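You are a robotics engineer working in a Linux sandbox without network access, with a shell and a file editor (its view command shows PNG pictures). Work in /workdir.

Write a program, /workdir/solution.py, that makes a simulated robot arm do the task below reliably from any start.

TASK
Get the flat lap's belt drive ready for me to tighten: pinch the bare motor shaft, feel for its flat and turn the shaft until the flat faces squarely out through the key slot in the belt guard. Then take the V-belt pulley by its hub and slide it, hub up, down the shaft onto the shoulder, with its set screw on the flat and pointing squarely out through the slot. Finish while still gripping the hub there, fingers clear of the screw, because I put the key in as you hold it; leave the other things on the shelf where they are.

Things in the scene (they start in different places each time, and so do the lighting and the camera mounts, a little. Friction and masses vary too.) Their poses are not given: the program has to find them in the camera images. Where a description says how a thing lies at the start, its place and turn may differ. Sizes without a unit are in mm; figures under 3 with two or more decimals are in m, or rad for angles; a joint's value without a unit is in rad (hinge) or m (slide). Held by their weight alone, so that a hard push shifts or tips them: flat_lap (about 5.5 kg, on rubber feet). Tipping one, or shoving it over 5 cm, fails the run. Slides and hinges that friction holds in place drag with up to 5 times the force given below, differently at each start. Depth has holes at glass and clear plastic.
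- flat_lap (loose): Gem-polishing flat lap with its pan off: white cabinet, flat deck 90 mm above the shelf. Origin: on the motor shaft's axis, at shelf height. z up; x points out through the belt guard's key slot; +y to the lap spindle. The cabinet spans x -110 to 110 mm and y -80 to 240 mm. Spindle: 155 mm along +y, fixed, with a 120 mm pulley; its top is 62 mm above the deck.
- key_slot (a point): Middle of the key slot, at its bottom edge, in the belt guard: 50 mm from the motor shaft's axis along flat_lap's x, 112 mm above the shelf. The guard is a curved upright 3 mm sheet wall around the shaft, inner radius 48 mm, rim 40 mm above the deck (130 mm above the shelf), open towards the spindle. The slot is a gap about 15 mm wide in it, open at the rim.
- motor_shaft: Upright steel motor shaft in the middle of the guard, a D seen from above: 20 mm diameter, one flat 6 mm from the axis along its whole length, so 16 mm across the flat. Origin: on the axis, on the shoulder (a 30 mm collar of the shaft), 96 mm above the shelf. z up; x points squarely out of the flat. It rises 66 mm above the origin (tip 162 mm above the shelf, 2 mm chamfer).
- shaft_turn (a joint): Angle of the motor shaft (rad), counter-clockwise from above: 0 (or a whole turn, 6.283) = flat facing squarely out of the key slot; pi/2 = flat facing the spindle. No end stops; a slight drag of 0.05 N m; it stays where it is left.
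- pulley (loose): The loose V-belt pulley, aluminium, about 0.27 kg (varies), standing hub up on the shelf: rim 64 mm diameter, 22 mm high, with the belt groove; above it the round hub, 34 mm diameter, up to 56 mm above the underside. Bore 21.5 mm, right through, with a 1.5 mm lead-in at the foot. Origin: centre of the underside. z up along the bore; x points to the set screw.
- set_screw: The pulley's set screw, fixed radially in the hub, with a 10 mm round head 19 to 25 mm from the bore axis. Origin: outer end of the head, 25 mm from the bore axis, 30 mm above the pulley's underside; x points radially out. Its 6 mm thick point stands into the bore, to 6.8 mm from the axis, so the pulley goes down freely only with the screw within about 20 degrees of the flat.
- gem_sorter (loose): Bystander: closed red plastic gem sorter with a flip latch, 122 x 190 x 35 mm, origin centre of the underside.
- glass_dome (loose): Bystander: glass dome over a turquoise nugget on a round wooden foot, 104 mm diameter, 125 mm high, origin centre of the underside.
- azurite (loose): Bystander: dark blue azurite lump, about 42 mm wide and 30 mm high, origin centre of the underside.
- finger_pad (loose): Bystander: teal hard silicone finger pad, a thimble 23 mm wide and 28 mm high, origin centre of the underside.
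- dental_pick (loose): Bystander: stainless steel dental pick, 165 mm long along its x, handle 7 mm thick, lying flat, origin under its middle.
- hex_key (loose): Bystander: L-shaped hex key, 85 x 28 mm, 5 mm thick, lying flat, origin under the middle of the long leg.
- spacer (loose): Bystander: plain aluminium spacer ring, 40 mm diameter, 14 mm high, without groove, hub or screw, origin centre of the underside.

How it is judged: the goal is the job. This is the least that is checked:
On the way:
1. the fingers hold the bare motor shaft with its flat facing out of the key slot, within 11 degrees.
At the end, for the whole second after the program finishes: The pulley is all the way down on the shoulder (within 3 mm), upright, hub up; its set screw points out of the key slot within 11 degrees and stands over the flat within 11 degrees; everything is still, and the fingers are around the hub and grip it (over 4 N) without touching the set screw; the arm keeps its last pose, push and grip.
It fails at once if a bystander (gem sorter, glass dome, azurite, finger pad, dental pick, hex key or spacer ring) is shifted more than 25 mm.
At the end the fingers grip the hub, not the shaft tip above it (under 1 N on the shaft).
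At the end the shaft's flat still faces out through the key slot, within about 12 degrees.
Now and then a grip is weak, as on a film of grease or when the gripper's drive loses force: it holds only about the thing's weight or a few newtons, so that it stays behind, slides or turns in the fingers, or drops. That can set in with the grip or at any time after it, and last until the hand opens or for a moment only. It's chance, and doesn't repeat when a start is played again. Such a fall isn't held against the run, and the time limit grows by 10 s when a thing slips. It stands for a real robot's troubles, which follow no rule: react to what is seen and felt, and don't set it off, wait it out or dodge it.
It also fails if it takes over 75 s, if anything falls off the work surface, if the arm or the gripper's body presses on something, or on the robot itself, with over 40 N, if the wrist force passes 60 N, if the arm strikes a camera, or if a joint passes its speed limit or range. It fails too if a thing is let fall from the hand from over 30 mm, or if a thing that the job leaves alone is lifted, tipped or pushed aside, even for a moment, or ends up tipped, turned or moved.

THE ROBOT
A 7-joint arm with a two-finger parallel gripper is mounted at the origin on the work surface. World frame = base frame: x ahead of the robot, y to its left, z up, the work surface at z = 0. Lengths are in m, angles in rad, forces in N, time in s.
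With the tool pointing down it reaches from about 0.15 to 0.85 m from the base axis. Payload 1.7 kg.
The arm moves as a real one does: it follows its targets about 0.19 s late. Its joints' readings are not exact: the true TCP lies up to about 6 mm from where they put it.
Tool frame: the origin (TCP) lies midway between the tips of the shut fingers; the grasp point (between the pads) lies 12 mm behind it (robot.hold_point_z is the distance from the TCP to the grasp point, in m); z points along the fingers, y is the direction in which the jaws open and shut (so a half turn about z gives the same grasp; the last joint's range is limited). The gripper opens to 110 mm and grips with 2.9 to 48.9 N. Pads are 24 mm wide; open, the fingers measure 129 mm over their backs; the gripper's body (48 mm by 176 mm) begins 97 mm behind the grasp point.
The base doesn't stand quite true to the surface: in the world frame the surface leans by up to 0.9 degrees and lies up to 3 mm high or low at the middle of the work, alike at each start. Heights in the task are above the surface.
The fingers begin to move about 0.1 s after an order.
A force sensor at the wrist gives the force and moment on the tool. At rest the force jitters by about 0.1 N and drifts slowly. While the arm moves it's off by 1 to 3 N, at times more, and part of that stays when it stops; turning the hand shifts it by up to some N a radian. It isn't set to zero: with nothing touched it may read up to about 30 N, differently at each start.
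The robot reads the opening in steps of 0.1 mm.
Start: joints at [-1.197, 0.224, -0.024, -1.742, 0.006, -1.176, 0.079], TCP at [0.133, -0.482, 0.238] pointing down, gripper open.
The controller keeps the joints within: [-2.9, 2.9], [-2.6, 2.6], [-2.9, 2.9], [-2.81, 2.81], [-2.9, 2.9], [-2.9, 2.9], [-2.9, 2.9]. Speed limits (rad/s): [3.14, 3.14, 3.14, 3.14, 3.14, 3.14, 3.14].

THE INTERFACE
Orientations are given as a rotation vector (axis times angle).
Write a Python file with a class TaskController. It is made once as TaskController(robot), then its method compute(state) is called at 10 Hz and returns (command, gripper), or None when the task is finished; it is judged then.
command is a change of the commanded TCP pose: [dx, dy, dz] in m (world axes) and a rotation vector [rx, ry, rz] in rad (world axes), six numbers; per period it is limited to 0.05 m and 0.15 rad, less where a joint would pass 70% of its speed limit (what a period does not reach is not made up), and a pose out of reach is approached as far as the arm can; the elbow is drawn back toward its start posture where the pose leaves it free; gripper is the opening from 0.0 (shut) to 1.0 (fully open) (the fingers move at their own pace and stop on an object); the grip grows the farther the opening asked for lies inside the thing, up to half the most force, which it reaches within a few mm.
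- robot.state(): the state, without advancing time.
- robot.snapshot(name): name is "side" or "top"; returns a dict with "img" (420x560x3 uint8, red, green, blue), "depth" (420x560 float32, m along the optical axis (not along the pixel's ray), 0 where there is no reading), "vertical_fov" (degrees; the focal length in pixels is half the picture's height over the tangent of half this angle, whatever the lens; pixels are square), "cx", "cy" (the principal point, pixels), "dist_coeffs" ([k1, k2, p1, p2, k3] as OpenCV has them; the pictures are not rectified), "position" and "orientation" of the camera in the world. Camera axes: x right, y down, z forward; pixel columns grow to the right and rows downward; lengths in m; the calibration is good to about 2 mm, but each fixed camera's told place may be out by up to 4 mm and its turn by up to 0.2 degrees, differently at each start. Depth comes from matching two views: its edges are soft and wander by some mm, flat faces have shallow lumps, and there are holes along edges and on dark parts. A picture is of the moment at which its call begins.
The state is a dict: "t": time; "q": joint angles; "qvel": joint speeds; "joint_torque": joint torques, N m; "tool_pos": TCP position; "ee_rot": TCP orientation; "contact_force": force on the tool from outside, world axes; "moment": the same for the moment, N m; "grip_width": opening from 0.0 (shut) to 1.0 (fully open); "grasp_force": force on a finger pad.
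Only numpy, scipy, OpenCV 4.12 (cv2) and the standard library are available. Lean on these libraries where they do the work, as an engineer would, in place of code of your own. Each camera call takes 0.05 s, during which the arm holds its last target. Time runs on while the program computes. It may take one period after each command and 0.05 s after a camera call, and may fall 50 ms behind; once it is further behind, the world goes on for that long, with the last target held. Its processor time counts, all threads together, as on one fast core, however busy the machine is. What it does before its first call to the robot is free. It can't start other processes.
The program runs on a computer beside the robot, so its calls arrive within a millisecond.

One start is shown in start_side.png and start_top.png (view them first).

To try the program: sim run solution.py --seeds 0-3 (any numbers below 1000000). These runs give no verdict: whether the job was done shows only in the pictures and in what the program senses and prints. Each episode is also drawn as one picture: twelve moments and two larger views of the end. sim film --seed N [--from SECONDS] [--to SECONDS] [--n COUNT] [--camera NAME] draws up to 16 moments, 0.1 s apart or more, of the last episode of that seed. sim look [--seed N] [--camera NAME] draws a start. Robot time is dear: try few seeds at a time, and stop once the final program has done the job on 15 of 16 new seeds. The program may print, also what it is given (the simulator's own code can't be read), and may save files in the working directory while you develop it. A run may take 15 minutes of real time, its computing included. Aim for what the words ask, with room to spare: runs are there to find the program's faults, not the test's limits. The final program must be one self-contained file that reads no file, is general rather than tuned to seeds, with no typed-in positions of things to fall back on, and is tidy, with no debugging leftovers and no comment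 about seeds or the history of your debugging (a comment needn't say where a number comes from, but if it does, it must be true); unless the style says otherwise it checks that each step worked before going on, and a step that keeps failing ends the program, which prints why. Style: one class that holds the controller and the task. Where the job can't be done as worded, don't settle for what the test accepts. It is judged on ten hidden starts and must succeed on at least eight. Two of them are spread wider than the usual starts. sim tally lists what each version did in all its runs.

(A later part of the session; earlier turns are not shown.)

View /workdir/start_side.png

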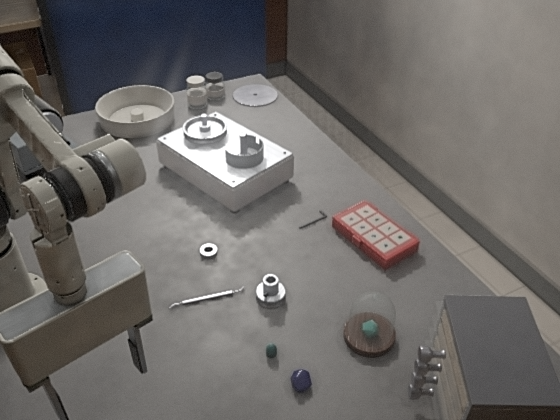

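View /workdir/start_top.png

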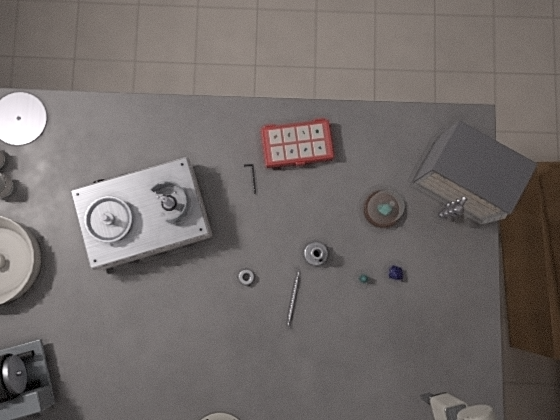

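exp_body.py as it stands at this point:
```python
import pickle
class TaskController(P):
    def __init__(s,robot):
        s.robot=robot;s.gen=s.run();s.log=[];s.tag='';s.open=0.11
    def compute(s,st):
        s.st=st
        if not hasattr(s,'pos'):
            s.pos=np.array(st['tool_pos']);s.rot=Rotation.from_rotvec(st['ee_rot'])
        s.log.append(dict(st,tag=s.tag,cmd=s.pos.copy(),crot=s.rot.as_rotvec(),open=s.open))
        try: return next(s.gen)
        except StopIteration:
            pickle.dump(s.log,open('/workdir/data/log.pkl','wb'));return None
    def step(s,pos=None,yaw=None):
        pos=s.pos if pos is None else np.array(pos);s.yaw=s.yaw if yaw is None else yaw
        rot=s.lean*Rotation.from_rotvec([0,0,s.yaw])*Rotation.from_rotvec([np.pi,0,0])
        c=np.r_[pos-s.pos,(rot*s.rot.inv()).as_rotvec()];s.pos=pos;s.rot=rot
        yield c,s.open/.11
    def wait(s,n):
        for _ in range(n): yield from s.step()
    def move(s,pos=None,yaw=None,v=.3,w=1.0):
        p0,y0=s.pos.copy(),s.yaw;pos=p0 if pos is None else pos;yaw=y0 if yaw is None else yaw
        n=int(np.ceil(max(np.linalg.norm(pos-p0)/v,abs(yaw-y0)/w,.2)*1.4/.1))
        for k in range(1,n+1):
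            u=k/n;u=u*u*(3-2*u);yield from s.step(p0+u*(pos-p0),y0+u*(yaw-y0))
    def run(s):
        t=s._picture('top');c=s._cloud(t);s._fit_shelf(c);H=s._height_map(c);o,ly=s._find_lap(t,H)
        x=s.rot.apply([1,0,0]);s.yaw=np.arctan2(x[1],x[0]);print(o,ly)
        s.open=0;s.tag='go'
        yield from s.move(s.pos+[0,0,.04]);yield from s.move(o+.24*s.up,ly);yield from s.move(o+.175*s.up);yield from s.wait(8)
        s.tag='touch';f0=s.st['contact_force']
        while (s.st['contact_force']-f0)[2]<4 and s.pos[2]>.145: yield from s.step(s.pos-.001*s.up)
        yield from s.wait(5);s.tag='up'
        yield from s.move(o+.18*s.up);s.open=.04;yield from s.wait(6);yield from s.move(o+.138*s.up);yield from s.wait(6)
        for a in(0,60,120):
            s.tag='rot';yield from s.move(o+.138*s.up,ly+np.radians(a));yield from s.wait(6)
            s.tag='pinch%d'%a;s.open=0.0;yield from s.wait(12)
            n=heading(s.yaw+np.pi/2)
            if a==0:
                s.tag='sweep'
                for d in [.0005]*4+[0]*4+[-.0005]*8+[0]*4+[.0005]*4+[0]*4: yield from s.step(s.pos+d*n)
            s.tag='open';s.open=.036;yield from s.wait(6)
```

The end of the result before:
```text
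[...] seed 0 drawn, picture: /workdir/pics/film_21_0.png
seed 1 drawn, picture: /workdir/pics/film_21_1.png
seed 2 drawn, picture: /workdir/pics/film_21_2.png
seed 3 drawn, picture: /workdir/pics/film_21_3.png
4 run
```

```bash
cd /workdir; python3 - <<'E'
s=open('exp_body.py').read()
s=s[:s.index("        s.open=0;s.tag='go'")]+'''        s.open=.05;s.tag='go';np.set_printoptions(precision=1,suppress=True)
        yield from s.move(s.pos+[0,0,.04]);yield from s.move(o+.2*s.up,ly-1.05,v=.5);yield from s.move(o+.138*s.up)
        s.c=s.pos.copy();s.o=o;s.ly=ly;W=[]
        for a in(-60,0,60):
            W.append((yield from s.pinch(a)))
        b=(-60,0,60)[int(np.argmin(W))]
        for a in (0,0,0,4,4,-4,-4,15,15,15,15+90,15+65): yield from s.pinch(b+(a if a<30 or b<=0 else a-180))
    def pinch(s,a):
        yield from s.move(s.c,s.ly+np.radians(a),w=1.25);yield from s.wait(4)
        m0=s.st['moment'][2];f0=s.st['contact_force'];s.open=0.0;out=[]
        for k in range(7):
            yield from s.wait(1);out.append('%.1f/%.2f'%(s.st['grip_width']*110,s.st['moment'][2]-m0))
        n=heading(s.yaw+np.pi/2);d=((s.st['tool_pos']-s.c)@n);s.c=s.c+n*d
        print(a,' '.join(out[1:]),'d%.1f'%(d*1e3),(s.c-s.o)*1e3,s.st['contact_force']-f0,round(s.st['grasp_force'],1));w=s.st['grip_width']
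        s.open=.036;yield from s.wait(3);return w
'''
open('exp_body2.py','w').write(s)
E
cat per.py exp_body2.py > exp.py; sim run exp.py --seeds 0-3
```

```text
seed 0: ran (34.26 s, 0.06 s of it while the program computed)
  peaks (forces smoothed over 0.04 s; joint_speed as a share of its limit): {'wrist_N': 24.12, 'joint_speed': 0.4}
  printed:
    [ 0.63108555  0.06079893 -0.00195254] -0.3363857717444638
    -60 40.1/0.01 24.8/-0.00 19.1/-0.03 19.1/-0.05 19.1/-0.06 19.1/-0.07 d-5.9 [ -5.5  -2.2 138. ] [ 6.2  0.8 -3.6] 24.5
    0 26.3/0.01 15.9/-0.06 15.9/-0.07 15.9/-0.07 15.9/-0.07 15.9/-0.07 d4.3 [ -4.1   1.8 138. ] [ 7.3 11.1 -5. ] 24.4
    60 26.0/0.01 19.2/0.05 19.2/0.04 19.2/0.04 19.2/0.05 19.2/0.04 d1.1 [ -4.9   2.6 138. ] [-4.3  3.3  4.6] 24.5
    0 26.1/-0.02 15.9/-0.14 15.9/-0.12 15.9/-0.13 15.9/-0.14 15.9/-0.14 d-0.4 [ -5.    2.3 138. ] [ 7.3 10.  -4.6] 24.4
    0 26.1/0.01 15.9/-0.11 15.9/-0.09 15.9/-0.11 15.9/-0.11 15.9/-0.11 d-0.0 [ -5.    2.3 138. ] [ 5.5 10.2 -3.5] 24.4
    0 26.1/-0.01 15.9/-0.12 15.9/-0.12 15.9/-0.11 15.9/-0.11 15.9/-0.12 d-0.0 [ -5.    2.2 138. ] [ 7.4 10.2 -4.6] 24.4
    4 26.1/0.02 16.4/-0.11 16.4/-0.11 16.4/-0.11 16.4/-0.10 16.4/-0.11 d-0.1 [ -5.    2.1 138. ] [ 5.4 10.8 -2.7] 24.4
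    4 26.1/0.01 16.4/-0.12 16.4/-0.13 16.4/-0.12 16.4/-0.12 16.4/-0.12 d-0.0 [ -5.    2.1 138. ] [ 6.8 11.9 -3.4] 24.5
    -4 26.1/0.01 15.6/-0.09 15.6/-0.10 15.6/-0.10 15.6/-0.11 15.6/-0.09 d0.2 [ -4.9   2.3 138. ] [ 7.7 11.4 -5.6] 24.5
    -4 26.1/-0.01 15.6/-0.12 15.6/-0.11 15.6/-0.11 15.6/-0.11 15.6/-0.11 d0.0 [ -4.9   2.3 138. ] [ 9.5 10.6 -7.3] 24.4
    15 26.1/0.05 17.4/-0.09 17.4/-0.09 17.4/-0.09 17.4/-0.10 17.4/-0.09 d-0.5 [ -5.    1.9 138. ] [ 1.6  9.2 -2.1] 24.4
    15 26.1/0.03 17.4/-0.09 17.4/-0.09 17.4/-0.09 17.4/-0.10 17.4/-0.10 d0.0 [ -5.    1.9 138. ] [ 1.4  9.9 -0.5] 24.4
    15 26.1/0.03 17.4/-0.09 17.4/-0.09 17.4/-0.10 17.4/-0.09 17.4/-0.10 d0.0 [ -5.    1.9 138. ] [1.3 9.3 0.2] 24.4
    105 26.1/-0.08 19.3/-0.05 19.3/-0.05 19.3/-0.07 19.3/-0.07 19.3/-0.08 d1.8 [ -6.8   2.  138. ] [10.9 -0.8 -6.7] 24.5
    80 26.0/-0.01 19.3/-0.04 19.3/-0.05 19.3/-0.05 19.3/-0.05 19.3/-0.05 d-0.5 [ -6.4   1.8 138. ] [ 4.9 -1.9 -3. ] 24.5
seed 1: ran (33.66 s, 0.06 s of it while the program computed)
  peaks (forces smoothed over 0.04 s; joint_speed as a share of its limit): {'wrist_N': 18.07, 'joint_speed': 0.39}
  printed:
    [ 0.54545555  0.2451572  -0.00189132] 0.30914506288302235
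    -60 40.1/-0.01 24.8/-0.03 19.3/-0.06 19.3/-0.06 19.3/-0.06 19.3/-0.06 d-3.3 [ -1.8  -3.9 138. ] [ 9.2  5.8 -7.4] 24.5
    0 26.0/0.01 18.7/0.11 18.7/0.10 18.7/0.10 18.7/0.11 18.7/0.10 d-3.0 [ -0.9  -6.7 138. ] [-2.4  4.9  2. ] 24.5
    60 26.0/-0.07 17.4/-0.16 17.4/-0.18 17.4/-0.18 17.4/-0.18 17.4/-0.18 d-1.9 [  1.   -7.2 138. ] [10.8  0.2 -6.9] 24.5
    60 26.0/-0.00 17.4/-0.16 17.4/-0.15 17.4/-0.15 17.4/-0.15 17.4/-0.15 d-0.1 [  1.1  -7.2 138. ] [ 5.9 -0.2 -4. ] 24.5
    60 26.0/-0.01 17.4/-0.14 17.4/-0.15 17.4/-0.16 17.4/-0.15 17.4/-0.15 d-0.0 [  1.1  -7.2 138. ] [ 5.3 -0.4 -3.3] 24.5
    60 26.0/0.00 17.4/-0.14 17.4/-0.13 17.4/-0.13 17.4/-0.14 17.4/-0.14 d-0.0 [  1.2  -7.2 138. ] [ 5.3  0.1 -3.5] 24.5
    64 26.0/0.01 17.8/-0.14 17.8/-0.16 17.8/-0.17 17.8/-0.16 17.8/-0.16 d0.2 [  1.   -7.2 138. ] [ 9.6  1.2 -8.9] 24.5
    64 26.0/0.01 17.8/-0.16 17.8/-0.15 17.8/-0.14 17.8/-0.14 17.8/-0.14 d-0.0 [  1.1  -7.2 138. ] [ 7.1  0.4 -4.6] 24.5
    56 26.0/-0.00 17.0/-0.15 17.0/-0.16 17.0/-0.15 16.9/-0.15 16.9/-0.16 d-0.2 [  1.3  -7.2 138. ] [ 4.7 -1.   0.3] 24.5
    56 26.0/0.01 17.0/-0.15 17.0/-0.14 17.0/-0.15 17.0/-0.15 17.0/-0.15 d-0.0 [  1.3  -7.2 138. ] [ 5.4 -0.  -2. ] 24.5
    75 26.1/-0.07 18.5/-0.15 18.5/-0.15 18.5/-0.16 18.5/-0.15 18.5/-0.14 d0.5 [  0.7  -7.3 138. ] [ 9.6  0.7 -7.7] 24.5
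    75 26.1/-0.07 18.5/-0.15 18.5/-0.16 18.5/-0.15 18.5/-0.14 18.5/-0.15 d0.2 [  0.5  -7.3 138. ] [10.2  1.1 -6.7] 24.5
    75 26.1/-0.13 18.5/-0.20 18.5/-0.19 18.5/-0.18 18.5/-0.18 18.5/-0.18 d0.4 [  0.1  -7.3 138. ] [ 12.1   1.9 -10.6] 24.5
    -15 26.1/0.04 19.2/0.04 19.2/0.05 19.2/0.04 19.2/0.05 19.2/0.05 d1.3 [  0.  -6. 138.] [ 1.2 11.4 -3.2] 24.5
    -40 26.1/-0.05 19.3/-0.08 19.3/-0.08 19.3/-0.09 19.3/-0.09 19.3/-0.08 d-0.4 [ -0.1  -6.4 138. ] [ 9.7 11.  -8.6] 24.5
seed 2: ran (35.15 s, 0.05 s of it while the program computed)
  peaks (forces smoothed over 0.04 s; joint_speed as a share of its limit): {'wrist_N': 11.81, 'joint_speed': 0.42}
  printed:
    [ 0.46134428  0.02979302 -0.00411807] -0.28881664718240074
    -60 40.1/0.01 24.8/-0.00 15.7/-0.13 15.7/-0.13 15.7/-0.13 15.7/-0.14 d-4.5 [ -4.5  -2.  138. ] [-7.8 -0.3  7.1] 24.4
    0 26.1/-0.04 19.3/-0.04 19.3/-0.04 19.3/-0.05 19.3/-0.05 19.3/-0.04 d1.9 [ -4.   -0.2 138. ] [ 1.1  6.4 -0.6] 24.4
    60 26.1/0.02 19.2/-0.02 19.2/-0.02 19.2/-0.03 19.2/-0.02 19.2/-0.03 d2.7 [ -5.9   1.8 138. ] [-5.2  5.1  5.2] 24.5
    -60 26.0/0.00 15.7/-0.13 15.7/-0.13 15.7/-0.13 15.7/-0.12 15.7/-0.13 d0.5 [ -5.4   1.9 138. ] [ 5.9  0.8 -5. ] 24.5
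    -60 26.0/0.00 15.7/-0.12 15.7/-0.13 15.7/-0.13 15.7/-0.12 15.7/-0.13 d-0.0 [ -5.4   1.9 138. ] [ 5.5  0.5 -4.3] 24.5
    -60 26.0/-0.01 15.7/-0.13 15.7/-0.13 15.7/-0.12 15.7/-0.13 15.7/-0.14 d-0.0 [ -5.4   1.9 138. ] [ 5.6  0.6 -4.1] 24.5
    -56 26.0/0.00 16.1/-0.15 16.1/-0.14 16.1/-0.14 16.1/-0.13 16.1/-0.13 d-0.2 [ -5.7   1.8 138. ] [ 4.9  1.1 -3.4] 24.5
    -56 26.0/0.01 16.1/-0.13 16.1/-0.13 16.1/-0.12 16.1/-0.11 16.1/-0.12 d0.0 [ -5.7   1.8 138. ] [ 5.2  0.9 -2.1] 24.5
    -64 26.0/-0.00 15.6/0.10 15.6/0.10 15.6/0.09 15.6/0.09 15.6/0.09 d0.3 [ -5.4   1.8 138. ] [ 4.9 -0.5  0.9] 24.5
    -64 26.0/-0.01 15.6/0.12 15.6/0.10 15.6/0.09 15.6/0.09 15.6/0.10 d-0.0 [ -5.4   1.8 138. ] [ 5.2  0.5 -2.3] 24.5
    -45 26.0/0.00 17.1/-0.11 17.1/-0.11 17.1/-0.11 17.1/-0.11 17.1/-0.11 d-0.9 [ -6.2   1.4 138. ] [ 4.   1.2 -2. ] 24.5
    -45 26.0/0.01 17.1/-0.13 17.1/-0.12 17.1/-0.12 17.1/-0.13 17.1/-0.13 d-0.0 [ -6.2   1.4 138. ] [ 7.1  1.3 -5.7] 24.5
    -45 26.0/0.00 17.1/-0.13 17.1/-0.13 17.1/-0.13 17.1/-0.12 17.1/-0.12 d0.0 [ -6.2   1.4 138. ] [ 5.1  1.6 -4.4] 24.5
    45 26.0/-0.01 19.3/-0.00 19.3/-0.01 19.3/-0.01 19.3/0.00 19.3/-0.00 d-0.2 [ -6.1   1.2 138. ] [-3.9  3.6  4.6] 24.5
    20 26.0/0.01 19.3/0.01 19.3/0.00 19.3/0.00 19.3/0.00 19.3/-0.01 d-0.4 [ -6.    0.8 138. ] [-0.6  5.3  0.9] 24.5
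seed 3: ran (34.1 s)
  peaks (forces smoothed over 0.04 s; joint_speed as a share of its limit): {'wrist_N': 18.51, 'joint_speed': 0.4}
  printed:
    [0.48309528 0.11117636 0.00350288] 0.05591448870130922
    -60 40.1/-0.01 24.8/-0.07 18.7/-0.06 18.7/-0.05 18.7/-0.06 18.7/-0.07 d0.3 [  0.5  -0.4 138. ] [ 9.9  4.2 -8.2] 24.5
    0 26.1/-0.06 17.0/-0.14 17.0/-0.15 17.0/-0.16 17.0/-0.17 17.0/-0.15 d4.6 [  0.2   4.2 138. ] [-1.8 15.  -0.8] 24.4
    60 26.0/0.01 19.2/0.01 19.2/-0.01 19.2/-0.02 19.2/-0.00 19.2/-0.01 d3.0 [ -2.5   5.5 138. ] [-5.7  2.4  5. ] 24.5
    0 26.0/0.00 17.0/-0.17 17.0/-0.15 17.0/-0.15 17.0/-0.16 17.0/-0.15 d-1.3 [ -2.4   4.3 138. ] [ 0.2  5.4 -0.9] 24.5
    0 26.1/-0.02 17.0/-0.16 17.0/-0.14 17.0/-0.15 17.0/-0.16 17.0/-0.15 d-0.0 [ -2.4   4.2 138. ] [-0.9  7.2 -0.2] 24.5
    0 26.1/-0.03 17.0/-0.14 17.0/-0.13 17.0/-0.15 17.0/-0.14 17.0/-0.14 d-0.0 [ -2.4   4.2 138. ] [-0.8  7.2  0. ] 24.5
    4 26.1/-0.03 17.4/-0.12 17.4/-0.13 17.4/-0.14 17.4/-0.13 17.4/-0.13 d0.1 [ -2.4   4.4 138. ] [-2.1  8.7  0.9] 24.5
    4 26.1/-0.01 17.4/-0.14 17.4/-0.14 17.4/-0.13 17.4/-0.13 17.4/-0.13 d0.0 [ -2.4   4.4 138. ] [-1.   7.7  0.4] 24.5
    -4 26.1/-0.05 16.7/-0.14 16.7/-0.16 16.7/-0.14 16.7/-0.15 16.7/-0.16 d-0.3 [ -2.4   4.1 138. ] [-1.1  6.1 -2.3] 24.4
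    -4 26.1/-0.02 16.7/-0.13 16.7/-0.14 16.7/-0.15 16.7/-0.14 16.7/-0.14 d-0.0 [ -2.4   4.  138. ] [-0.8  7.6 -0.1] 24.5
    15 26.1/0.02 18.2/-0.07 18.2/-0.08 18.2/-0.09 18.2/-0.08 18.2/-0.10 d0.7 [ -2.7   4.7 138. ] [-2.5  7.3  0.4] 24.5
    15 26.1/0.02 18.2/-0.05 18.2/-0.06 18.2/-0.06 18.2/-0.07 18.2/-0.07 d0.0 [ -2.7   4.7 138. ] [-3.4  5.3  2. ] 24.5
    15 26.1/-0.00 18.2/-0.07 18.2/-0.07 18.2/-0.09 18.2/-0.07 18.2/-0.07 d0.0 [ -2.7   4.8 138. ] [-2.5  5.1  1.6] 24.5
    105 26.1/-0.04 19.1/-0.03 19.1/-0.04 19.1/-0.04 19.1/-0.04 19.1/-0.04 d-0.0 [ -2.6   4.8 138. ] [ 7.7  1.7 -5.6] 24.5
    80 26.0/-0.00 19.2/-0.02 19.2/-0.03 19.2/-0.02 19.2/-0.01 19.2/-0.02 d0.2 [ -2.8   4.8 138. ] [ 5.4 -0.6 -4.2] 24.5
seed 0 drawn, picture: /workdir/pics/film_25_0.png
seed 1 drawn, picture: /workdir/pics/film_25_1.png
seed 2 drawn, picture: /workdir/pics/film_25_2.png
seed 3 drawn, picture: /workdir/pics/film_25_3.png
4 run
```

```bash
cd /workdir; cat > solution.py <<'E'
"""Turn a flat lap's motor shaft until its flat faces the key slot, then seat the pulley on it.

The cameras give the lap, the pulley and its set screw. The shaft's exact place and its flat
are felt: a pinch draws the yielding arm onto the shaft's midline and reads the width there.
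"""
import cv2
import numpy as np
from scipy import ndimage, optimize
from scipy.spatial.transform import Rotation

# The lap (m; heights above the shelf).
CABINET_HALF = np.array([0.110, 0.160])
SHAFT_FROM_MIDDLE, SPINDLE_FROM_MIDDLE = 0.080, 0.075
DECK_Z, SHOULDER_Z, TIP_Z = 0.090, 0.096, 0.162
SHAFT_R, FLAT_R = 0.010, 0.006

# The pulley (m; heights above its underside).
RIM_R, RIM_H, HUB_R, HUB_H, BORE_R, SCREW_Z = 0.032, 0.022, 0.017, 0.056, 0.01075, 0.030

# The robot.
PERIOD = 0.1
FULL_OPENING = 0.110
WRIST_REACH = np.radians(156)   # of the hand's yaw, either side of the arm's direction
FIRM_GRIP = 15.0                # N on a pad

# The plan (m; heights are those of the finger tips).
PINCH_Z = TIP_Z - 0.024         # above the guard's rim
GRIP_H = 0.030                  # on the hub, above the pulley's rim
CENTRING_H = 0.042              # on the hub, above the screw's head
TRAVEL_Z = TIP_Z + HUB_H + 0.006  # even a pulley held by its top edge clears the shaft
WIDE_OPENING, PINCH_OPENING = 0.054, 0.036

# The height map: corners of the part of the shelf that is searched, and cell size (m).
AREA = np.array([[0.15, -0.55], [0.90, 0.60]])
CELL = 0.002

UP = np.array([0.0, 0.0, 1.0])


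class TaskController:
    """The task is a generator that yields one command a period; a RuntimeError ends it."""

    def __init__(self, robot):
        self.robot = robot
        self.state = None
        self.opening = FULL_OPENING
        self.steps = self._task()

    def compute(self, state):
        self.state = state
        try:
            return next(self.steps, None)
        except RuntimeError as why:
            print(f"Stopped at {state['t']:.1f} s: {why}")
            return None

    def _say(self, text):
        print(f"{self.state['t']:5.1f} s  {text}")

    # ------------------------------------------------------------------ the task

    def _task(self):
        self.pos = np.array(self.state["tool_pos"])
        self.rot = Rotation.from_rotvec(self.state["ee_rot"])
        self.yaw = self._hand_yaw()
        self.lookout = self.pos.copy(), self.yaw

        top, side, heights = self._look()
        self.lap, self.slot_yaw = self._find_lap(top, heights)
        foot, screw = self._find_pulley(top, side, heights)

        yield from self._touch_tip()
        yield from self._set_flat()
        for _ in range(3):
            outcome = yield from self._fit_pulley(foot, screw)
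            if outcome == "seated":
                self._say("the pulley is on the shoulder, held by its hub, its screw facing the slot")
                return
            self._say(f"fitting the pulley failed ({outcome}); looking again")
            if outcome == "screw on the tip":
                yield from self._set_flat()
            yield from self._travel(*self.lookout)
            yield from self._settle()
            foot, screw = self._find_pulley(*self._look())
        raise RuntimeError("the pulley could not be fitted in three tries")

    # ------------------------------------------------------------------ the shaft

    def _touch_tip(self):
        """Feel the height of the shaft's tip; self.base is the lap's origin as the arm reads it."""
        self.opening = 0.0
        yield from self._travel(self.lap + (TIP_Z + 0.016) * self.up, self.slot_yaw - np.pi / 3)
        yield from self._settle()
        if not (yield from self._lower(self.lap + (TIP_Z - 0.014) * self.up, speed=0.015, limit=3.0)):
            raise RuntimeError("the shaft's tip was not felt where it was seen")
        self.base = self.lap + (self._above(self.lap) - TIP_Z) * self.up
        yield from self._move(self.base + (TIP_Z + 0.008) * self.up)

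    def _set_flat(self):
        """Find the flat by pinching, turn it to the slot, and confirm it with a fresh pinch."""
        self.opening = WIDE_OPENING
        yield from self._travel(self.base + (TIP_Z + 0.008) * self.up, self.slot_yaw - np.pi / 3)
        yield from self._await_fingers()
        if (yield from self._lower(self.base + PINCH_Z * self.up, speed=0.05, limit=10.0)):
            raise RuntimeError("the open fingers do not pass the shaft's tip")

        pinches, midlines = [], []
        for offset in (-np.pi / 3, 0.0, np.pi / 3):
            pinches.append((yield from self._pinch(self.slot_yaw + offset)))
        round_width = max(p["width"] for p in pinches)

        guess = self._estimate_flat(pinches, round_width)
        for _ in range(5):
            flat = yield from self._square_up(pinches, round_width, guess)
            flat = yield from self._pick_side(pinches, round_width, flat, midlines)
            error = self._wrap(self.slot_yaw - flat)
            self._say(f"the flat is {np.degrees(error):+.1f} degrees from the slot")
            if abs(error) < np.radians(3):
                self.opening = WIDE_OPENING
                yield from self._await_fingers()
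                return
            yield from self._turn_shaft(error)
            pinches, guess = [], self.slot_yaw
        raise RuntimeError("the shaft does not stay with the fingers when turned")

    def _pinch(self, yaw):
        """Pinch the shaft anew, and keep hold. Returns the jaws' direction and what they felt."""
        for _ in range(3):
            if self.opening < PINCH_OPENING:
                self.opening = PINCH_OPENING
                yield from self._wait(2)
            yield from self._move(self.base + PINCH_Z * self.up, yaw)
            yield from self._wait(4)
            free_torque = self.state["moment"][2]
            self.opening = 0.0
            yield from self._await_fingers()
            jaws = self._hand_yaw() + np.pi / 2
            normal = self._heading(jaws)
            midline = (self.state["tool_pos"] - PINCH_Z * self.up) @ normal
            self.base = self.base + (midline - self.base @ normal) * normal
            if self._holds(SHAFT_R + FLAT_R, 2 * SHAFT_R):
                return {"jaws": jaws, "width": self._width(), "midline": midline,
                        "torque": self.state["moment"][2] - free_torque}
        raise RuntimeError("the fingers get no firm hold of the shaft")

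    def _estimate_flat(self, pinches, round_width):
        """The flat's direction, up to a half turn, that best explains the widths and torques felt."""
        candidates = np.radians(np.arange(0, 180, 0.5))
        edge = np.arccos(FLAT_R / SHAFT_R)
        misfit = np.zeros_like(candidates)
        for pinch in pinches:
            skew = self._wrap(candidates - pinch["jaws"], np.pi)
            missing = SHAFT_R * (1 - np.cos(np.maximum(edge - np.abs(skew), 0)))
            # The pads sink deeper on the flat's edge, and less deep on its face, than on the round.
            sink = np.interp(np.degrees(np.abs(skew)), [0, 15, 40, 55], [-0.0002, 0.0003, 0.0003, 0])
            torque = 0.12 * np.tanh(skew / 0.03) * np.clip(2 - np.abs(skew) / 0.35, 0, 1)
            misfit *= 0.5  # a pinch may nudge the shaft, so the older ones count less
            misfit += ((round_width - missing - sink - pinch["width"]) / 0.00015) ** 2
            misfit += ((torque - pinch["torque"]) / 0.08) ** 2
        return candidates[np.argmin(misfit)]

    def _square_up(self, pinches, round_width, flat):
        """Pinch until one pad lies on the flat. Returns the flat's direction, up to a half turn."""
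        for _ in range(6):
            last = pinches[-1] if pinches else None
            if (last and abs(self._wrap(flat - last["jaws"], np.pi)) < np.radians(3)
                    and last["width"] < round_width - 0.0031):
                return flat
            pinches.append((yield from self._pinch(self._jaw_yaw(flat))))
            flat = self._estimate_flat(pinches, round_width)
        raise RuntimeError("the shaft's flat was not found")

    def _pick_side(self, pinches, round_width, flat, midlines):
        """Tell which pad is on the flat: a narrow pinch's midline lies off the axis, away from it.

        Also places the axis, and adds the pinches, corrected to the axis, to midlines.
        """
        def fit(direction):
            rows = list(midlines)
            for p in pinches:
                shift = np.sign(np.cos(direction - p["jaws"])) * (round_width - p["width"]) / 2
                rows.append([np.cos(p["jaws"]), np.sin(p["jaws"]), p["midline"] + shift])
            table = np.array(rows)
            axis = np.linalg.lstsq(table[:, :2], table[:, 2], rcond=None)[0]
            return np.linalg.norm(table[:, :2] @ axis - table[:, 2]), direction, axis, rows

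        for _ in range(3):
            best, other = sorted((fit(flat), fit(flat + np.pi)), key=lambda result: result[0])
            if other[0] ** 2 - best[0] ** 2 > 0.0008 ** 2:
                self.base[:2], midlines[:] = best[2:]
                return best[1]
            for offset in (np.pi / 3, -np.pi / 3, 0.0):
                pinches.append((yield from self._pinch(self._jaw_yaw(flat + offset))))
        raise RuntimeError("cannot tell on which side of the shaft the flat lies")

    def _turn_shaft(self, angle):
        """Turn the pinched shaft, the hand circling its axis; stops early if it slips."""
        centre = self.base + PINCH_Z * self.up
        angle = self._within_reach(self.yaw + angle, centre, 2 * np.pi) - self.yaw
        normal = self._heading(self.yaw + np.pi / 2)
        offset = (self.state["tool_pos"] - centre) @ normal
        start, width = self.yaw, self._width()
        for share in self._profile(abs(angle) / 1.3):
            yaw = start + share * angle
            yield from self._step(centre + offset * self._heading(yaw + np.pi / 2), yaw)
            if self._width() > width + 0.002:
                self._say("the shaft slipped in the fingers")
                break
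        yield from self._wait(4)

    def _jaw_yaw(self, direction):
        """The hand's yaw, nearest to the present one, that has the jaws shut along a direction."""
        return self._within_reach(direction - np.pi / 2, self.base, np.pi)

    # ------------------------------------------------------------------ the pulley

    def _fit_pulley(self, seen_foot, screw):
        """One try at the whole transfer. Returns "seated" or what went wrong (the hand then empty)."""
        foot = seen_foot + self.base - self.lap
        grip_yaw, seat_yaw = self._plan_grip(foot, screw)
        if not (yield from self._take(foot, grip_yaw)):
            return "no grip"
        place = self.pos.copy()
        seat = self.base + (SHOULDER_Z + GRIP_H) * self.up
        carried = yield from self._travel(self.base + TRAVEL_Z * self.up, seat_yaw, speed=0.35, loaded=True)
        outcome = (yield from self._thread(seat)) if carried else "dropped"
        if outcome == "on the shaft":
            yield from self._confirm_seat(seat)
            return "seated"
        if outcome != "dropped":
            yield from self._travel(place + 0.03 * self.up, grip_yaw, speed=0.35, loaded=True)
            yield from self._settle()
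            yield from self._lower(place - 0.01 * self.up, speed=0.025, limit=5.0)
        self.opening = WIDE_OPENING
        yield from self._await_fingers()
        return outcome

    def _plan_grip(self, foot, screw):
        """Hand yaws for taking and for seating the pulley: as square to the screw as the wrist allows."""
        options = []
        for skew in np.radians(np.arange(-26, 27, 2)):
            for flip in (0.0, np.pi):
                grip = self._wrap(screw + flip + skew - self._bearing(foot))
                seat = self._wrap(self.slot_yaw + flip + skew - self._bearing(self.base))
                if max(abs(grip), abs(seat)) <= WRIST_REACH:
                    options.append((abs(skew) + 0.01 * (abs(grip) + abs(seat)), grip, seat))
        _, grip, seat = min(options)
        return grip + self._bearing(foot), seat + self._bearing(self.base)

    def _take(self, foot, yaw):
        """Centre the pulley with a crosswise pinch above its screw, then grip the hub."""
        crosswise = yaw - np.copysign(np.pi / 2, yaw - self._bearing(foot))
        self.opening = WIDE_OPENING
        yield from self._travel(foot + (HUB_H + 0.012) * self.up, crosswise)
        for height, hand_yaw in ((CENTRING_H, crosswise), (GRIP_H, yaw)):
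            self.opening = WIDE_OPENING
            yield from self._await_fingers()
            yield from self._move(self.pos, hand_yaw)
            yield from self._settle()
            if (yield from self._lower(foot + height * self.up, speed=0.05, limit=8.0)):
                return False
            yield from self._settle()
            yield from self._grip_hub()
        return self._holds(2 * HUB_R)

    def _grip_hub(self):
        """Shut the fingers, slowly at first so that the hub slides to the middle without tipping."""
        for opening in np.linspace(2 * HUB_R + 0.010, 2 * HUB_R - 0.002, 4):
            self.opening = opening
            yield from self._step()
        self.opening = 0.0
        yield from self._await_fingers()

    def _thread(self, seat):
        """Slide the pulley down the shaft; where it stops tells what it stands on."""
        engaged = TIP_Z - SHOULDER_Z
        along, across = self._heading([self.yaw, self.yaw + np.pi / 2])
        yield from self._settle()
        for shift in (0 * along, along, -along, across, -across):
            line = seat + 0.003 * shift
            yield from self._move(line + self._above(seat) * self.up)
            yield from self._lower(line - 0.012 * self.up, speed=0.025, limit=9.0, loaded=True)
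            height = self._above(seat)
            if not self._has_hub():
                return "on the shaft" if height < engaged - 0.01 else "dropped"
            if height < engaged - SCREW_Z - 0.005:
                return "on the shaft"
            if height < engaged - 0.010:
                return "screw on the tip"
            self._say("the bore missed the shaft")
            yield from self._move(line + (height + 0.006) * self.up)
            yield from self._settle()
        return "bore missed the shaft"

    def _confirm_seat(self, seat):
        """Make sure that the pulley is right down and firmly held, gripping it anew if need be."""
        for _ in range(3):
            yield from self._wait(5)
            if abs(self._above(seat)) < 0.003 and self._holds(2 * HUB_R):
                return
            self._say(f"the hand is {1e3 * self._above(seat):+.1f} mm off its seat, "
                      f"gripping with {self.state['grasp_force']:.0f} N; taking a new grip")
            self.opening = 2 * HUB_R + 0.012
            yield from self._await_fingers()
            yield from self._move(seat + max(self._above(seat), 0.0) * self.up)
            yield from self._settle()
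            yield from self._lower(seat - GRIP_H * self.up, speed=0.02, limit=6.0)
            gap = self._above(seat) + GRIP_H - RIM_H
            if abs(gap) > 0.003:
                raise RuntimeError(f"the pulley's rim is felt {1e3 * gap:+.0f} mm off its seated height")
            yield from self._move(seat)
            yield from self._settle()
            yield from self._grip_hub()
        raise RuntimeError("the fingers get no firm hold of the seated pulley")

    # ------------------------------------------------------------------ moving and feeling

    def _step(self, pos=None, yaw=None):
        """One period: command a pose with the fingers square to the shelf."""
        pos = self.pos if pos is None else pos
        self.yaw = self.yaw if yaw is None else yaw
        rot = self.lean * Rotation.from_euler("xz", [np.pi, self.yaw])
        command = np.r_[pos - self.pos, (rot * self.rot.inv()).as_rotvec()]
        self.pos, self.rot = pos, rot
        yield command, self.opening / FULL_OPENING

    def _wait(self, periods):
        for _ in range(periods):
            yield from self._step()

    @staticmethod
    def _profile(time_at_top_speed):
        """Shares of the way, one a period, for a move that starts and stops smoothly."""
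        ramp = np.arange(1, 4) / 4
        cruise = int(np.ceil(time_at_top_speed / PERIOD - 2 * ramp.sum()))
        if cruise >= 0:
            speeds = np.r_[ramp, np.ones(cruise), ramp[::-1]]
        else:
            speeds = np.ones(1 + int(2 * time_at_top_speed / PERIOD))
        return np.cumsum(speeds) / speeds.sum()

    def _move(self, pos, yaw=None, speed=0.3, loaded=False):
        """Move in a straight line. If loaded, stops and returns False once the pulley is gone."""
        start, start_yaw = self.pos, self.yaw
        turn = 0.0 if yaw is None else yaw - start_yaw
        wrist_turn = turn - (self._bearing(pos) - self._bearing(start))
        duration = max(np.linalg.norm(pos - start) / speed, abs(turn) / 1.4, abs(wrist_turn) / 1.6)
        for share in self._profile(duration):
            yield from self._step(start + share * (pos - start), start_yaw + share * turn)
            if loaded and not self._has_hub():
                return False
        return True

    def _travel(self, pos, yaw, speed=0.45, loaded=False):
        """Go up, over everything on the shelf, and down to a pose."""
        legs = [(pos, yaw, 0.25)]
        if np.linalg.norm(np.cross(pos - self.pos, self.up)) > 0.02:
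            over = [p + max(TRAVEL_Z - (p - self._on_shelf(p)) @ self.up, 0) * self.up for p in (self.pos, pos)]
            legs = [(over[0], None, 0.25), (over[1], yaw, speed)] + legs
        for leg in legs:
            if not (yield from self._move(*leg, loaded=loaded)):
                return False
        return True

    def _settle(self):
        """Wait until the arm has come to rest at its target."""
        for _ in range(20):
            yield from self._step()
            if (np.linalg.norm(self.state["tool_pos"] - self.pos) < 0.002
                    and np.abs(self.state["qvel"]).max() < 0.02):
                return
        if np.linalg.norm(self.state["tool_pos"] - self.pos) > 0.006:
            raise RuntimeError("the arm does not reach its target")

    def _lower(self, pos, speed, limit, loaded=False):
        """Go down to pos; returns True, resting lightly there, if something bears up with limit N."""
        free = np.array(self.state["contact_force"])
        start = self.pos
        steps = int(np.linalg.norm(pos - start) / (speed * PERIOD)) + 1
        for k in range(1, steps + 3):
            yield from self._step(start + min(k / steps, 1.0) * (pos - start))
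            if loaded and not self._has_hub():
                return False
            if (self.state["contact_force"] - free) @ self.up > limit:
                yield from self._step(self.state["tool_pos"] - 0.0007 * self.up)
                yield from self._wait(2)
                return True
        return False

    def _await_fingers(self):
        """Wait until the fingers have reached their opening or stopped on something."""
        widths = []
        while len(widths) < 20 and abs(self._width() - self.opening) > 0.003:
            yield from self._step()
            widths.append(self._width())
            if len(widths) > 2 and abs(widths[-1] - widths[-2]) < 0.0002:
                return

    def _width(self):
        return self.state["grip_width"] * FULL_OPENING

    def _holds(self, least, most=None):
        """Whether the fingers firmly grip something of this width, or range of widths."""
        return (least - 0.002 < self._width() < (most or least) + 0.001
                and self.state["grasp_force"] > FIRM_GRIP)

    def _has_hub(self):
        return self._width() > 2 * HUB_R - 0.005

    def _above(self, point):
        """How far the finger tips are above a point."""
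        return (self.state["tool_pos"] - point) @ self.up

    def _hand_yaw(self):
        x_axis = Rotation.from_rotvec(self.state["ee_rot"]).apply([1, 0, 0])
        return self._bearing(x_axis)

    def _within_reach(self, yaw, pos, period):
        """Of the yaws equal to this one up to the period, the nearest that the wrist reaches at pos."""
        options = yaw + period * np.arange(-3, 4)
        strain = np.maximum(np.abs(options - self._bearing(pos)) - WRIST_REACH, 0)
        return options[np.argmin(np.abs(options - self.yaw) + 100 * strain)]

    @staticmethod
    def _bearing(vector):
        return np.arctan2(vector[1], vector[0])

    @staticmethod
    def _heading(angle):
        return np.stack([np.cos(angle), np.sin(angle), np.zeros_like(angle)], -1)

    @staticmethod
    def _wrap(angle, period=2 * np.pi):
        return (angle + period / 2) % period - period / 2

    # ------------------------------------------------------------------ seeing

    def _look(self):
        """Both cameras' views and a height map; also finds the shelf's plane."""
        top, side = self._picture("top"), self._picture("side")
        cloud = self._cloud(top)
        self._fit_shelf(cloud)
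        return top, side, self._height_map(cloud)

    def _picture(self, name, frames=4):
        """Several frames of one camera, averaged, with its calibration."""
        shots = [self.robot.snapshot(name) for _ in range(frames)]
        first = shots[0]
        depths = np.array([s["depth"] for s in shots])
        hits = (depths > 0).sum(0)
        focal = depths.shape[1] / 2 / np.tan(np.radians(first["vertical_fov"]) / 2)
        return {
            "grey": np.mean([cv2.cvtColor(s["img"], cv2.COLOR_RGB2GRAY) for s in shots], 0),
            "depth": np.where(hits > frames // 2, depths.sum(0) / np.maximum(hits, 1), np.nan),
            "K": np.array([[focal, 0, first["cx"]], [0, focal, first["cy"]], [0, 0, 1]]),
            "dist": np.asarray(first["dist_coeffs"], float),
            "pos": np.asarray(first["position"], float),
            "rot": Rotation.from_rotvec(first["orientation"]).as_matrix(),
        }

    @staticmethod
    def _cloud(view):
        rows, cols = np.nonzero(np.isfinite(view["depth"]))
        pixels = np.stack([cols, rows], -1).astype(np.float32)[:, None]
        rays = cv2.undistortPoints(pixels, view["K"], view["dist"])[:, 0]
        points = np.c_[rays, np.ones(len(rays))] * view["depth"][rows, cols, None]
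        return points @ view["rot"].T + view["pos"]

    @staticmethod
    def _brightness(view, points):
        local = (points.reshape(-1, 3) - view["pos"]) @ view["rot"]
        pixels = cv2.projectPoints(local, np.zeros(3), np.zeros(3), view["K"], view["dist"])[0][:, 0]
        values = ndimage.map_coordinates(view["grey"], pixels.T[::-1], order=1, mode="nearest")
        return values.reshape(points.shape[:-1])

    def _fit_shelf(self, cloud):
        inside = np.all((cloud[:, :2] > AREA[0]) & (cloud[:, :2] < AREA[1]), 1)
        points = cloud[inside][::7]
        terms = np.c_[points[:, :2], np.ones(len(points))]
        self.plane = np.zeros(3)
        for band in (0.025, 0.010, 0.005, 0.004):
            near = np.abs(points[:, 2] - terms @ self.plane) < band
            self.plane = np.linalg.lstsq(terms[near], points[near, 2], rcond=None)[0]
        normal = np.array([-self.plane[0], -self.plane[1], 1.0])
        self.up = normal / np.linalg.norm(normal)
        self.lean = Rotation.from_rotvec(np.cross(UP, self.up))

    def _on_shelf(self, xy):
        return np.array([xy[0], xy[1], self.plane @ [xy[0], xy[1], 1.0]])

    def _height_map(self, cloud):
        """Heights above the shelf on a grid (rows along x, columns along y); NaN where unseen."""
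        height = cloud[:, 2] - cloud[:, :2] @ self.plane[:2] - self.plane[2]
        feet = cloud[:, :2] - height[:, None] * self.up[:2]
        shape = np.round((AREA[1] - AREA[0]) / CELL).astype(int)
        cell = np.round((feet - AREA[0]) / CELL).astype(int)
        keep = np.all((cell >= 0) & (cell < shape), 1) & (height > -0.03)
        grid = np.full(shape, -1.0, np.float32)
        np.maximum.at(grid, tuple(cell[keep].T), height[keep].astype(np.float32))
        gap, nearest = ndimage.distance_transform_edt(grid < -0.5, return_indices=True)
        return np.where(gap < 2.5, grid[tuple(nearest)], np.nan)

    def _circle(self, radius, count=60):
        return radius * self.lean.apply(self._heading(np.linspace(0, 2 * np.pi, count, endpoint=False)))

    def _ring_height(self, heights, xy, radius):
        cells = (xy[:2] + self._circle(radius)[:, :2] - AREA[0]) / CELL
        return np.median(np.nan_to_num(ndimage.map_coordinates(heights, cells.T, order=0)))

    @staticmethod
    def _search(cost, guess, reach):
        """The place within about reach of guess where cost is least."""
        coarse = optimize.brute(cost, [(g - reach, g + reach) for g in guess[:2]], Ns=9, finish=None)
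        simplex = coarse + np.array([[0, 0], [0.001, 0], [0, 0.001]])
        options = {"initial_simplex": simplex, "xatol": 5e-5, "fatol": np.inf}
        return optimize.minimize(cost, coarse, method="Nelder-Mead", options=options).x

    def _find_lap(self, view, heights):
        """The lap's origin and the direction of its key slot."""
        raised = (np.abs(heights - DECK_Z - 0.03) < 0.055).astype(np.uint8)
        raised = cv2.morphologyEx(raised, cv2.MORPH_OPEN, np.ones((7, 7), np.uint8))
        for outline in cv2.findContours(raised, cv2.RETR_EXTERNAL, cv2.CHAIN_APPROX_NONE)[0]:
            corners = cv2.boxPoints(cv2.minAreaRect(outline))[:, ::-1] * CELL + AREA[0]
            sides = sorted(np.diff(corners[:3], axis=0), key=np.linalg.norm)
            if np.all(np.abs(np.linalg.norm(sides, axis=1) - 2 * CABINET_HALF) < 0.03):
                break
        else:
            raise RuntimeError("the flat lap is not in sight")
        edge = outline[:, 0, ::-1] * CELL + AREA[0]

        def off_edge(p):
            axes = self._heading([p[2], p[2] + np.pi / 2])[:, :2]
            return (np.abs((edge - p[:2]) @ axes.T) - CABINET_HALF).max(1) - p[3]

        fit = optimize.least_squares(off_edge, [*corners.mean(0), self._bearing(sides[0]), 0.0],
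                                     loss="soft_l1", f_scale=0.002).x

        def lengthwise(yaw, distance):
            return fit[:2] + distance * self._heading(yaw + np.pi / 2)[:2]

        # The spindle's wide pulley tells the cabinet's two ends apart.
        yaw = max((fit[2], fit[2] + np.pi),
                  key=lambda a: self._ring_height(heights, lengthwise(a, SPINDLE_FROM_MIDDLE), 0.03))

        # A dark ring on the deck, around the shaft's collar, marks the axis.
        rings = np.array([self._circle(0.0175), self._circle(0.023)]) + DECK_Z * self.up

        def contrast(xy):
            dark, light = self._brightness(view, rings + self._on_shelf(xy))
            return np.mean(dark - light)

        axis = self._search(contrast, lengthwise(yaw, -SHAFT_FROM_MIDDLE), 0.006)
        return self._on_shelf(axis), self._wrap(yaw)

    def _find_pulley(self, top, side, heights):
        """The middle of the standing pulley's underside and the direction of its screw."""
        half = 19
        radius = np.hypot(*np.mgrid[-half:half + 1, -half:half + 1]) * CELL
        model = np.select([radius < BORE_R, radius < HUB_R, radius < RIM_R], [0.01, HUB_H, RIM_H], 0.0)
        model = ndimage.gaussian_filter(model, 1.5).astype(np.float32)
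        mask = (radius < half * CELL).astype(np.float32)
        matches = []
        for level in (0.0, DECK_Z):
            relief = np.nan_to_num(heights - level).astype(np.float32)
            misfit = cv2.matchTemplate(relief, model, cv2.TM_SQDIFF, mask=mask) / mask.sum()
            matches.append((misfit.min(), level, np.unravel_index(misfit.argmin(), misfit.shape)))
        misfit, level, cell = min(matches)
        if misfit > 0.011 ** 2:
            raise RuntimeError("the pulley is not seen standing hub up on the shelf or the deck")
        foot = self._on_shelf((np.array(cell) + half) * CELL + AREA[0]) + level * self.up
        foot = self._centre_pulley(top, foot)
        return foot, self._find_screw(top, side, foot)

    def _centre_pulley(self, view, foot):
        """Shift the pulley's place until its bore, hub and rim lie on their edges in the picture."""
        edges = ((BORE_R, HUB_H, -1), (HUB_R, HUB_H, 1), (RIM_R, RIM_H, 1))
        circles = np.array([[self._circle(r + d * outward) + z * self.up for d in (-0.0015, 0.0015)]
                            for r, z, outward in edges])

        def cost(xy):
            grey = self._brightness(view, circles + [*xy, foot[2]])
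            step = grey[:, 0] - grey[:, 1]
            return -np.sum(np.sign(step) * (np.sqrt(np.abs(step) + 4) - 2))

        return np.array([*self._search(cost, foot, 0.008), foot[2]])

    def _find_screw(self, top, side, foot):
        """The screw's direction from the top view, sharpened by the side view where that shows it."""
        angles = np.radians(np.arange(0, 360, 2.0))
        score = self._screw_darkness(top, foot, angles)
        if score.max() < 0.04:
            raise RuntimeError("the pulley's set screw is not seen")
        rough = angles[score.argmax()]
        offsets = self._wrap(angles - rough)
        score += 0.5 * self._screw_darkness(side, self._centre_pulley(side, foot), angles)
        score *= np.abs(offsets) < 0.4
        return rough + np.average(offsets, weights=np.maximum(score - score.max() / 2, 0))

    def _screw_darkness(self, view, foot, angles):
        """For each direction of the screw, how dark the picture is where its head would show."""
        grid = np.array(np.meshgrid([0.020, 0.022, 0.024], *[np.linspace(-0.004, 0.004, 5)] * 2))
        out, aside, rise = grid[:, np.hypot(grid[1], grid[2]) < 0.0046, None]
        points = (out * self._heading(angles)[:, None] + aside * self._heading(angles + np.pi / 2)[:, None]
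                  + (SCREW_Z + rise) * UP)
        # A point is hidden if its line of sight passes through the hub.
        sight = self.lean.inv().apply(view["pos"] - foot)
        slope = sight[:2] / sight[2]
        climb = np.clip(-(points[..., :2] @ slope) / (slope @ slope), 0, HUB_H - points[..., 2])
        shown = np.linalg.norm(points[..., :2] + climb[..., None] * slope, axis=-1) > HUB_R + 0.0005
        grey = self._brightness(view, foot + points @ self.lean.as_matrix().T)
        return np.mean(shown * np.maximum(0.8 - grey / np.median(grey[shown]), 0), 1)
E
cat > dbg_tail.py <<'E'

import pickle, glob
_T=TaskController
class TaskController(_T):
    INSPECT=True
    def __init__(s,r):
        super().__init__(r);s.log=[];s.id=len(glob.glob('/workdir/data/run*.pkl'));s.pics={};s.steps=s._all();print('log',s.id)
    def _all(s):
        yield from s._task()
        yield from s._wait(10)
        print('  END t%.1f h%.1f w%.1f g%.1f q7 %.2f'%(s.state['t']-1,1e3*(s._above(s.base)-SHOULDER_Z-GRIP_H),s._width()*1e3,s.state['grasp_force'],s.state['q'][6]),'F',(s.state['contact_force']-s.free).round(1),'xy',((s.state['tool_pos']-s.base-.126*s.up)*1e3).round(1))
        s.pics['held']={c:[s.robot.snapshot(c) for _ in range(4)] for c in('top','side')}
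        if s.INSPECT:
            s.opening=.05;yield from s._await_fingers();yield from s._travel(*s.lookout);yield from s._settle()
            s.pics['free']={c:[s.robot.snapshot(c) for _ in range(4)] for c in('top','side')}
    def _lower(s,*a,**k):
        s.free=s.state['contact_force'];r=yield from super()._lower(*a,**k)
        if r: print('  %.1f contact z%.1f'%(s.state['t'],1e3*s._above(s.lap if not hasattr(s,'base') else s.base)))
        return r
    def _pinch(s,y):
        p=yield from super()._pinch(y);print('  %.1f pinch %.1f w%.2f M%.2f'%(s.state['t'],np.degrees(s._wrap(p['jaws']-s.slot_yaw)),p['width']*1e3,p['torque']),((s.base-s.lap)*1e3).round(1));return p
    def _pick_side(s,p,rw,f,m):
        r=yield from super()._pick_side(p,rw,f,m);t=np.array(m);print('  resid',((t[:,:2]@s.base[:2]-t[:,2])*1e3).round(1),((s.base-s.lap)*1e3).round(1));return r
    def _plan_grip(s,f,sc):
        r=super()._plan_grip(f,sc);print('  foot',f.round(3),'screw %.0f slot %.0f grip %.0f seat %.0f'%tuple(np.degrees([sc,s.slot_yaw,*r])));return r
    def compute(s,st):
        r=super().compute(st)
        s.log.append(dict(st,tag='',cmd=s.pos.copy(),crot=s.rot.as_rotvec(),open=s.opening))
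        if r is None:
            if not s.pics: s.pics['fail']={c:[s.robot.snapshot(c) for _ in range(4)] for c in('top','side')}
            pickle.dump(s.log,open('/workdir/data/run%03d.pkl'%s.id,'wb'));pickle.dump((s.pics,s.lap,s.slot_yaw,s.up),open('/workdir/data/pic%03d.pkl'%s.id,'wb'))
        return r
E
cat solution.py dbg_tail.py > dbg.py; sim run dbg.py --seeds 0-1
```

```text
seed 0: ran (49.81 s, 0.11 s of it while the program computed)
  peaks (forces smoothed over 0.04 s; joint_speed as a share of its limit): {'wrist_N': 18.59, 'joint_speed': 0.4}
  printed:
    log 0
      6.7 contact z161.3
      9.2 pinch 30.0 w19.22 M0.05 [-5.5 -1.  -0.7]
      11.3 pinch 90.1 w15.93 M-0.18 [-3.9  3.5 -0.7]
      13.4 pinch 150.0 w19.34 M0.00 [-4.6  4.2 -0.7]
      15.5 pinch 86.2 w15.69 M-0.10 [-4.7  4.  -0.7]
      resid [-0.   0.1 -0.  -0.1] [-6.3  2.6 -0.7]
     15.5 s  the flat is +95.2 degrees from the slot
      18.6 pinch 180.0 w15.57 M-0.08 [-8.1  3.3 -0.7]
      resid [-0.1  0.1 -0.  -0.1 -0. ] [-6.3  2.6 -0.7]
     18.6 s  the flat is +0.7 degrees from the slot
      foot [ 0.561 -0.083 -0.004] screw 274 slot -19 grip -86 seat -19
      41.1 contact z126.1
     41.6 s  the pulley is on the shoulder, held by its hub, its screw facing the slot
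      END t41.6 h0.1 w33.3 g24.5 q7 0.52 F [-1.6  1.2  9. ] xy [ 0.4 -0.5  0.1]
seed 1: ran (50.72 s, 0.12 s of it while the program computed)
  peaks (forces smoothed over 0.04 s; joint_speed as a share of its limit): {'wrist_N': 17.94, 'joint_speed': 0.4}
  printed:
    log 0
      6.8 contact z162.6
      9.3 pinch 29.9 w19.34 M-0.03 [-1.9 -2.1  0.6]
      11.4 pinch 89.9 w18.85 M0.06 [-0.9 -5.   0.6]
      13.5 pinch 149.9 w17.39 M-0.09 [ 1.1 -5.5  0.6]
      15.1 pinch 130.3 w15.57 M0.03 [ 1.8 -5.9  0.6]
      resid [-0.   0.  -0.1  0. ] [ 0.5 -4.3  0.6]
     15.1 s  the flat is -130.8 degrees from the slot
      18.7 pinch -0.0 w15.57 M-0.01 [-1.1 -4.8  0.6]
      resid [ 0.   0.1 -0.1 -0.  -0.2] [ 0.6 -4.2  0.6]
     18.7 s  the flat is +0.2 degrees from the slot
      foot [ 0.472 -0.067 -0.004] screw 16 slot 18 grip 16 seat 18
      41.8 contact z124.9
     42.3 s  the pulley is on the shoulder, held by its hub, its screw facing the slot
      END t42.3 h-1.0 w33.3 g24.5 q7 0.18 F [-0.3  1.5  8.6] xy [ 0.8 -0.2 -1. ]
seed 0 drawn, picture: /workdir/pics/film_27_0.png
seed 1 drawn, picture: /workdir/pics/film_27_1.png
2 run
```

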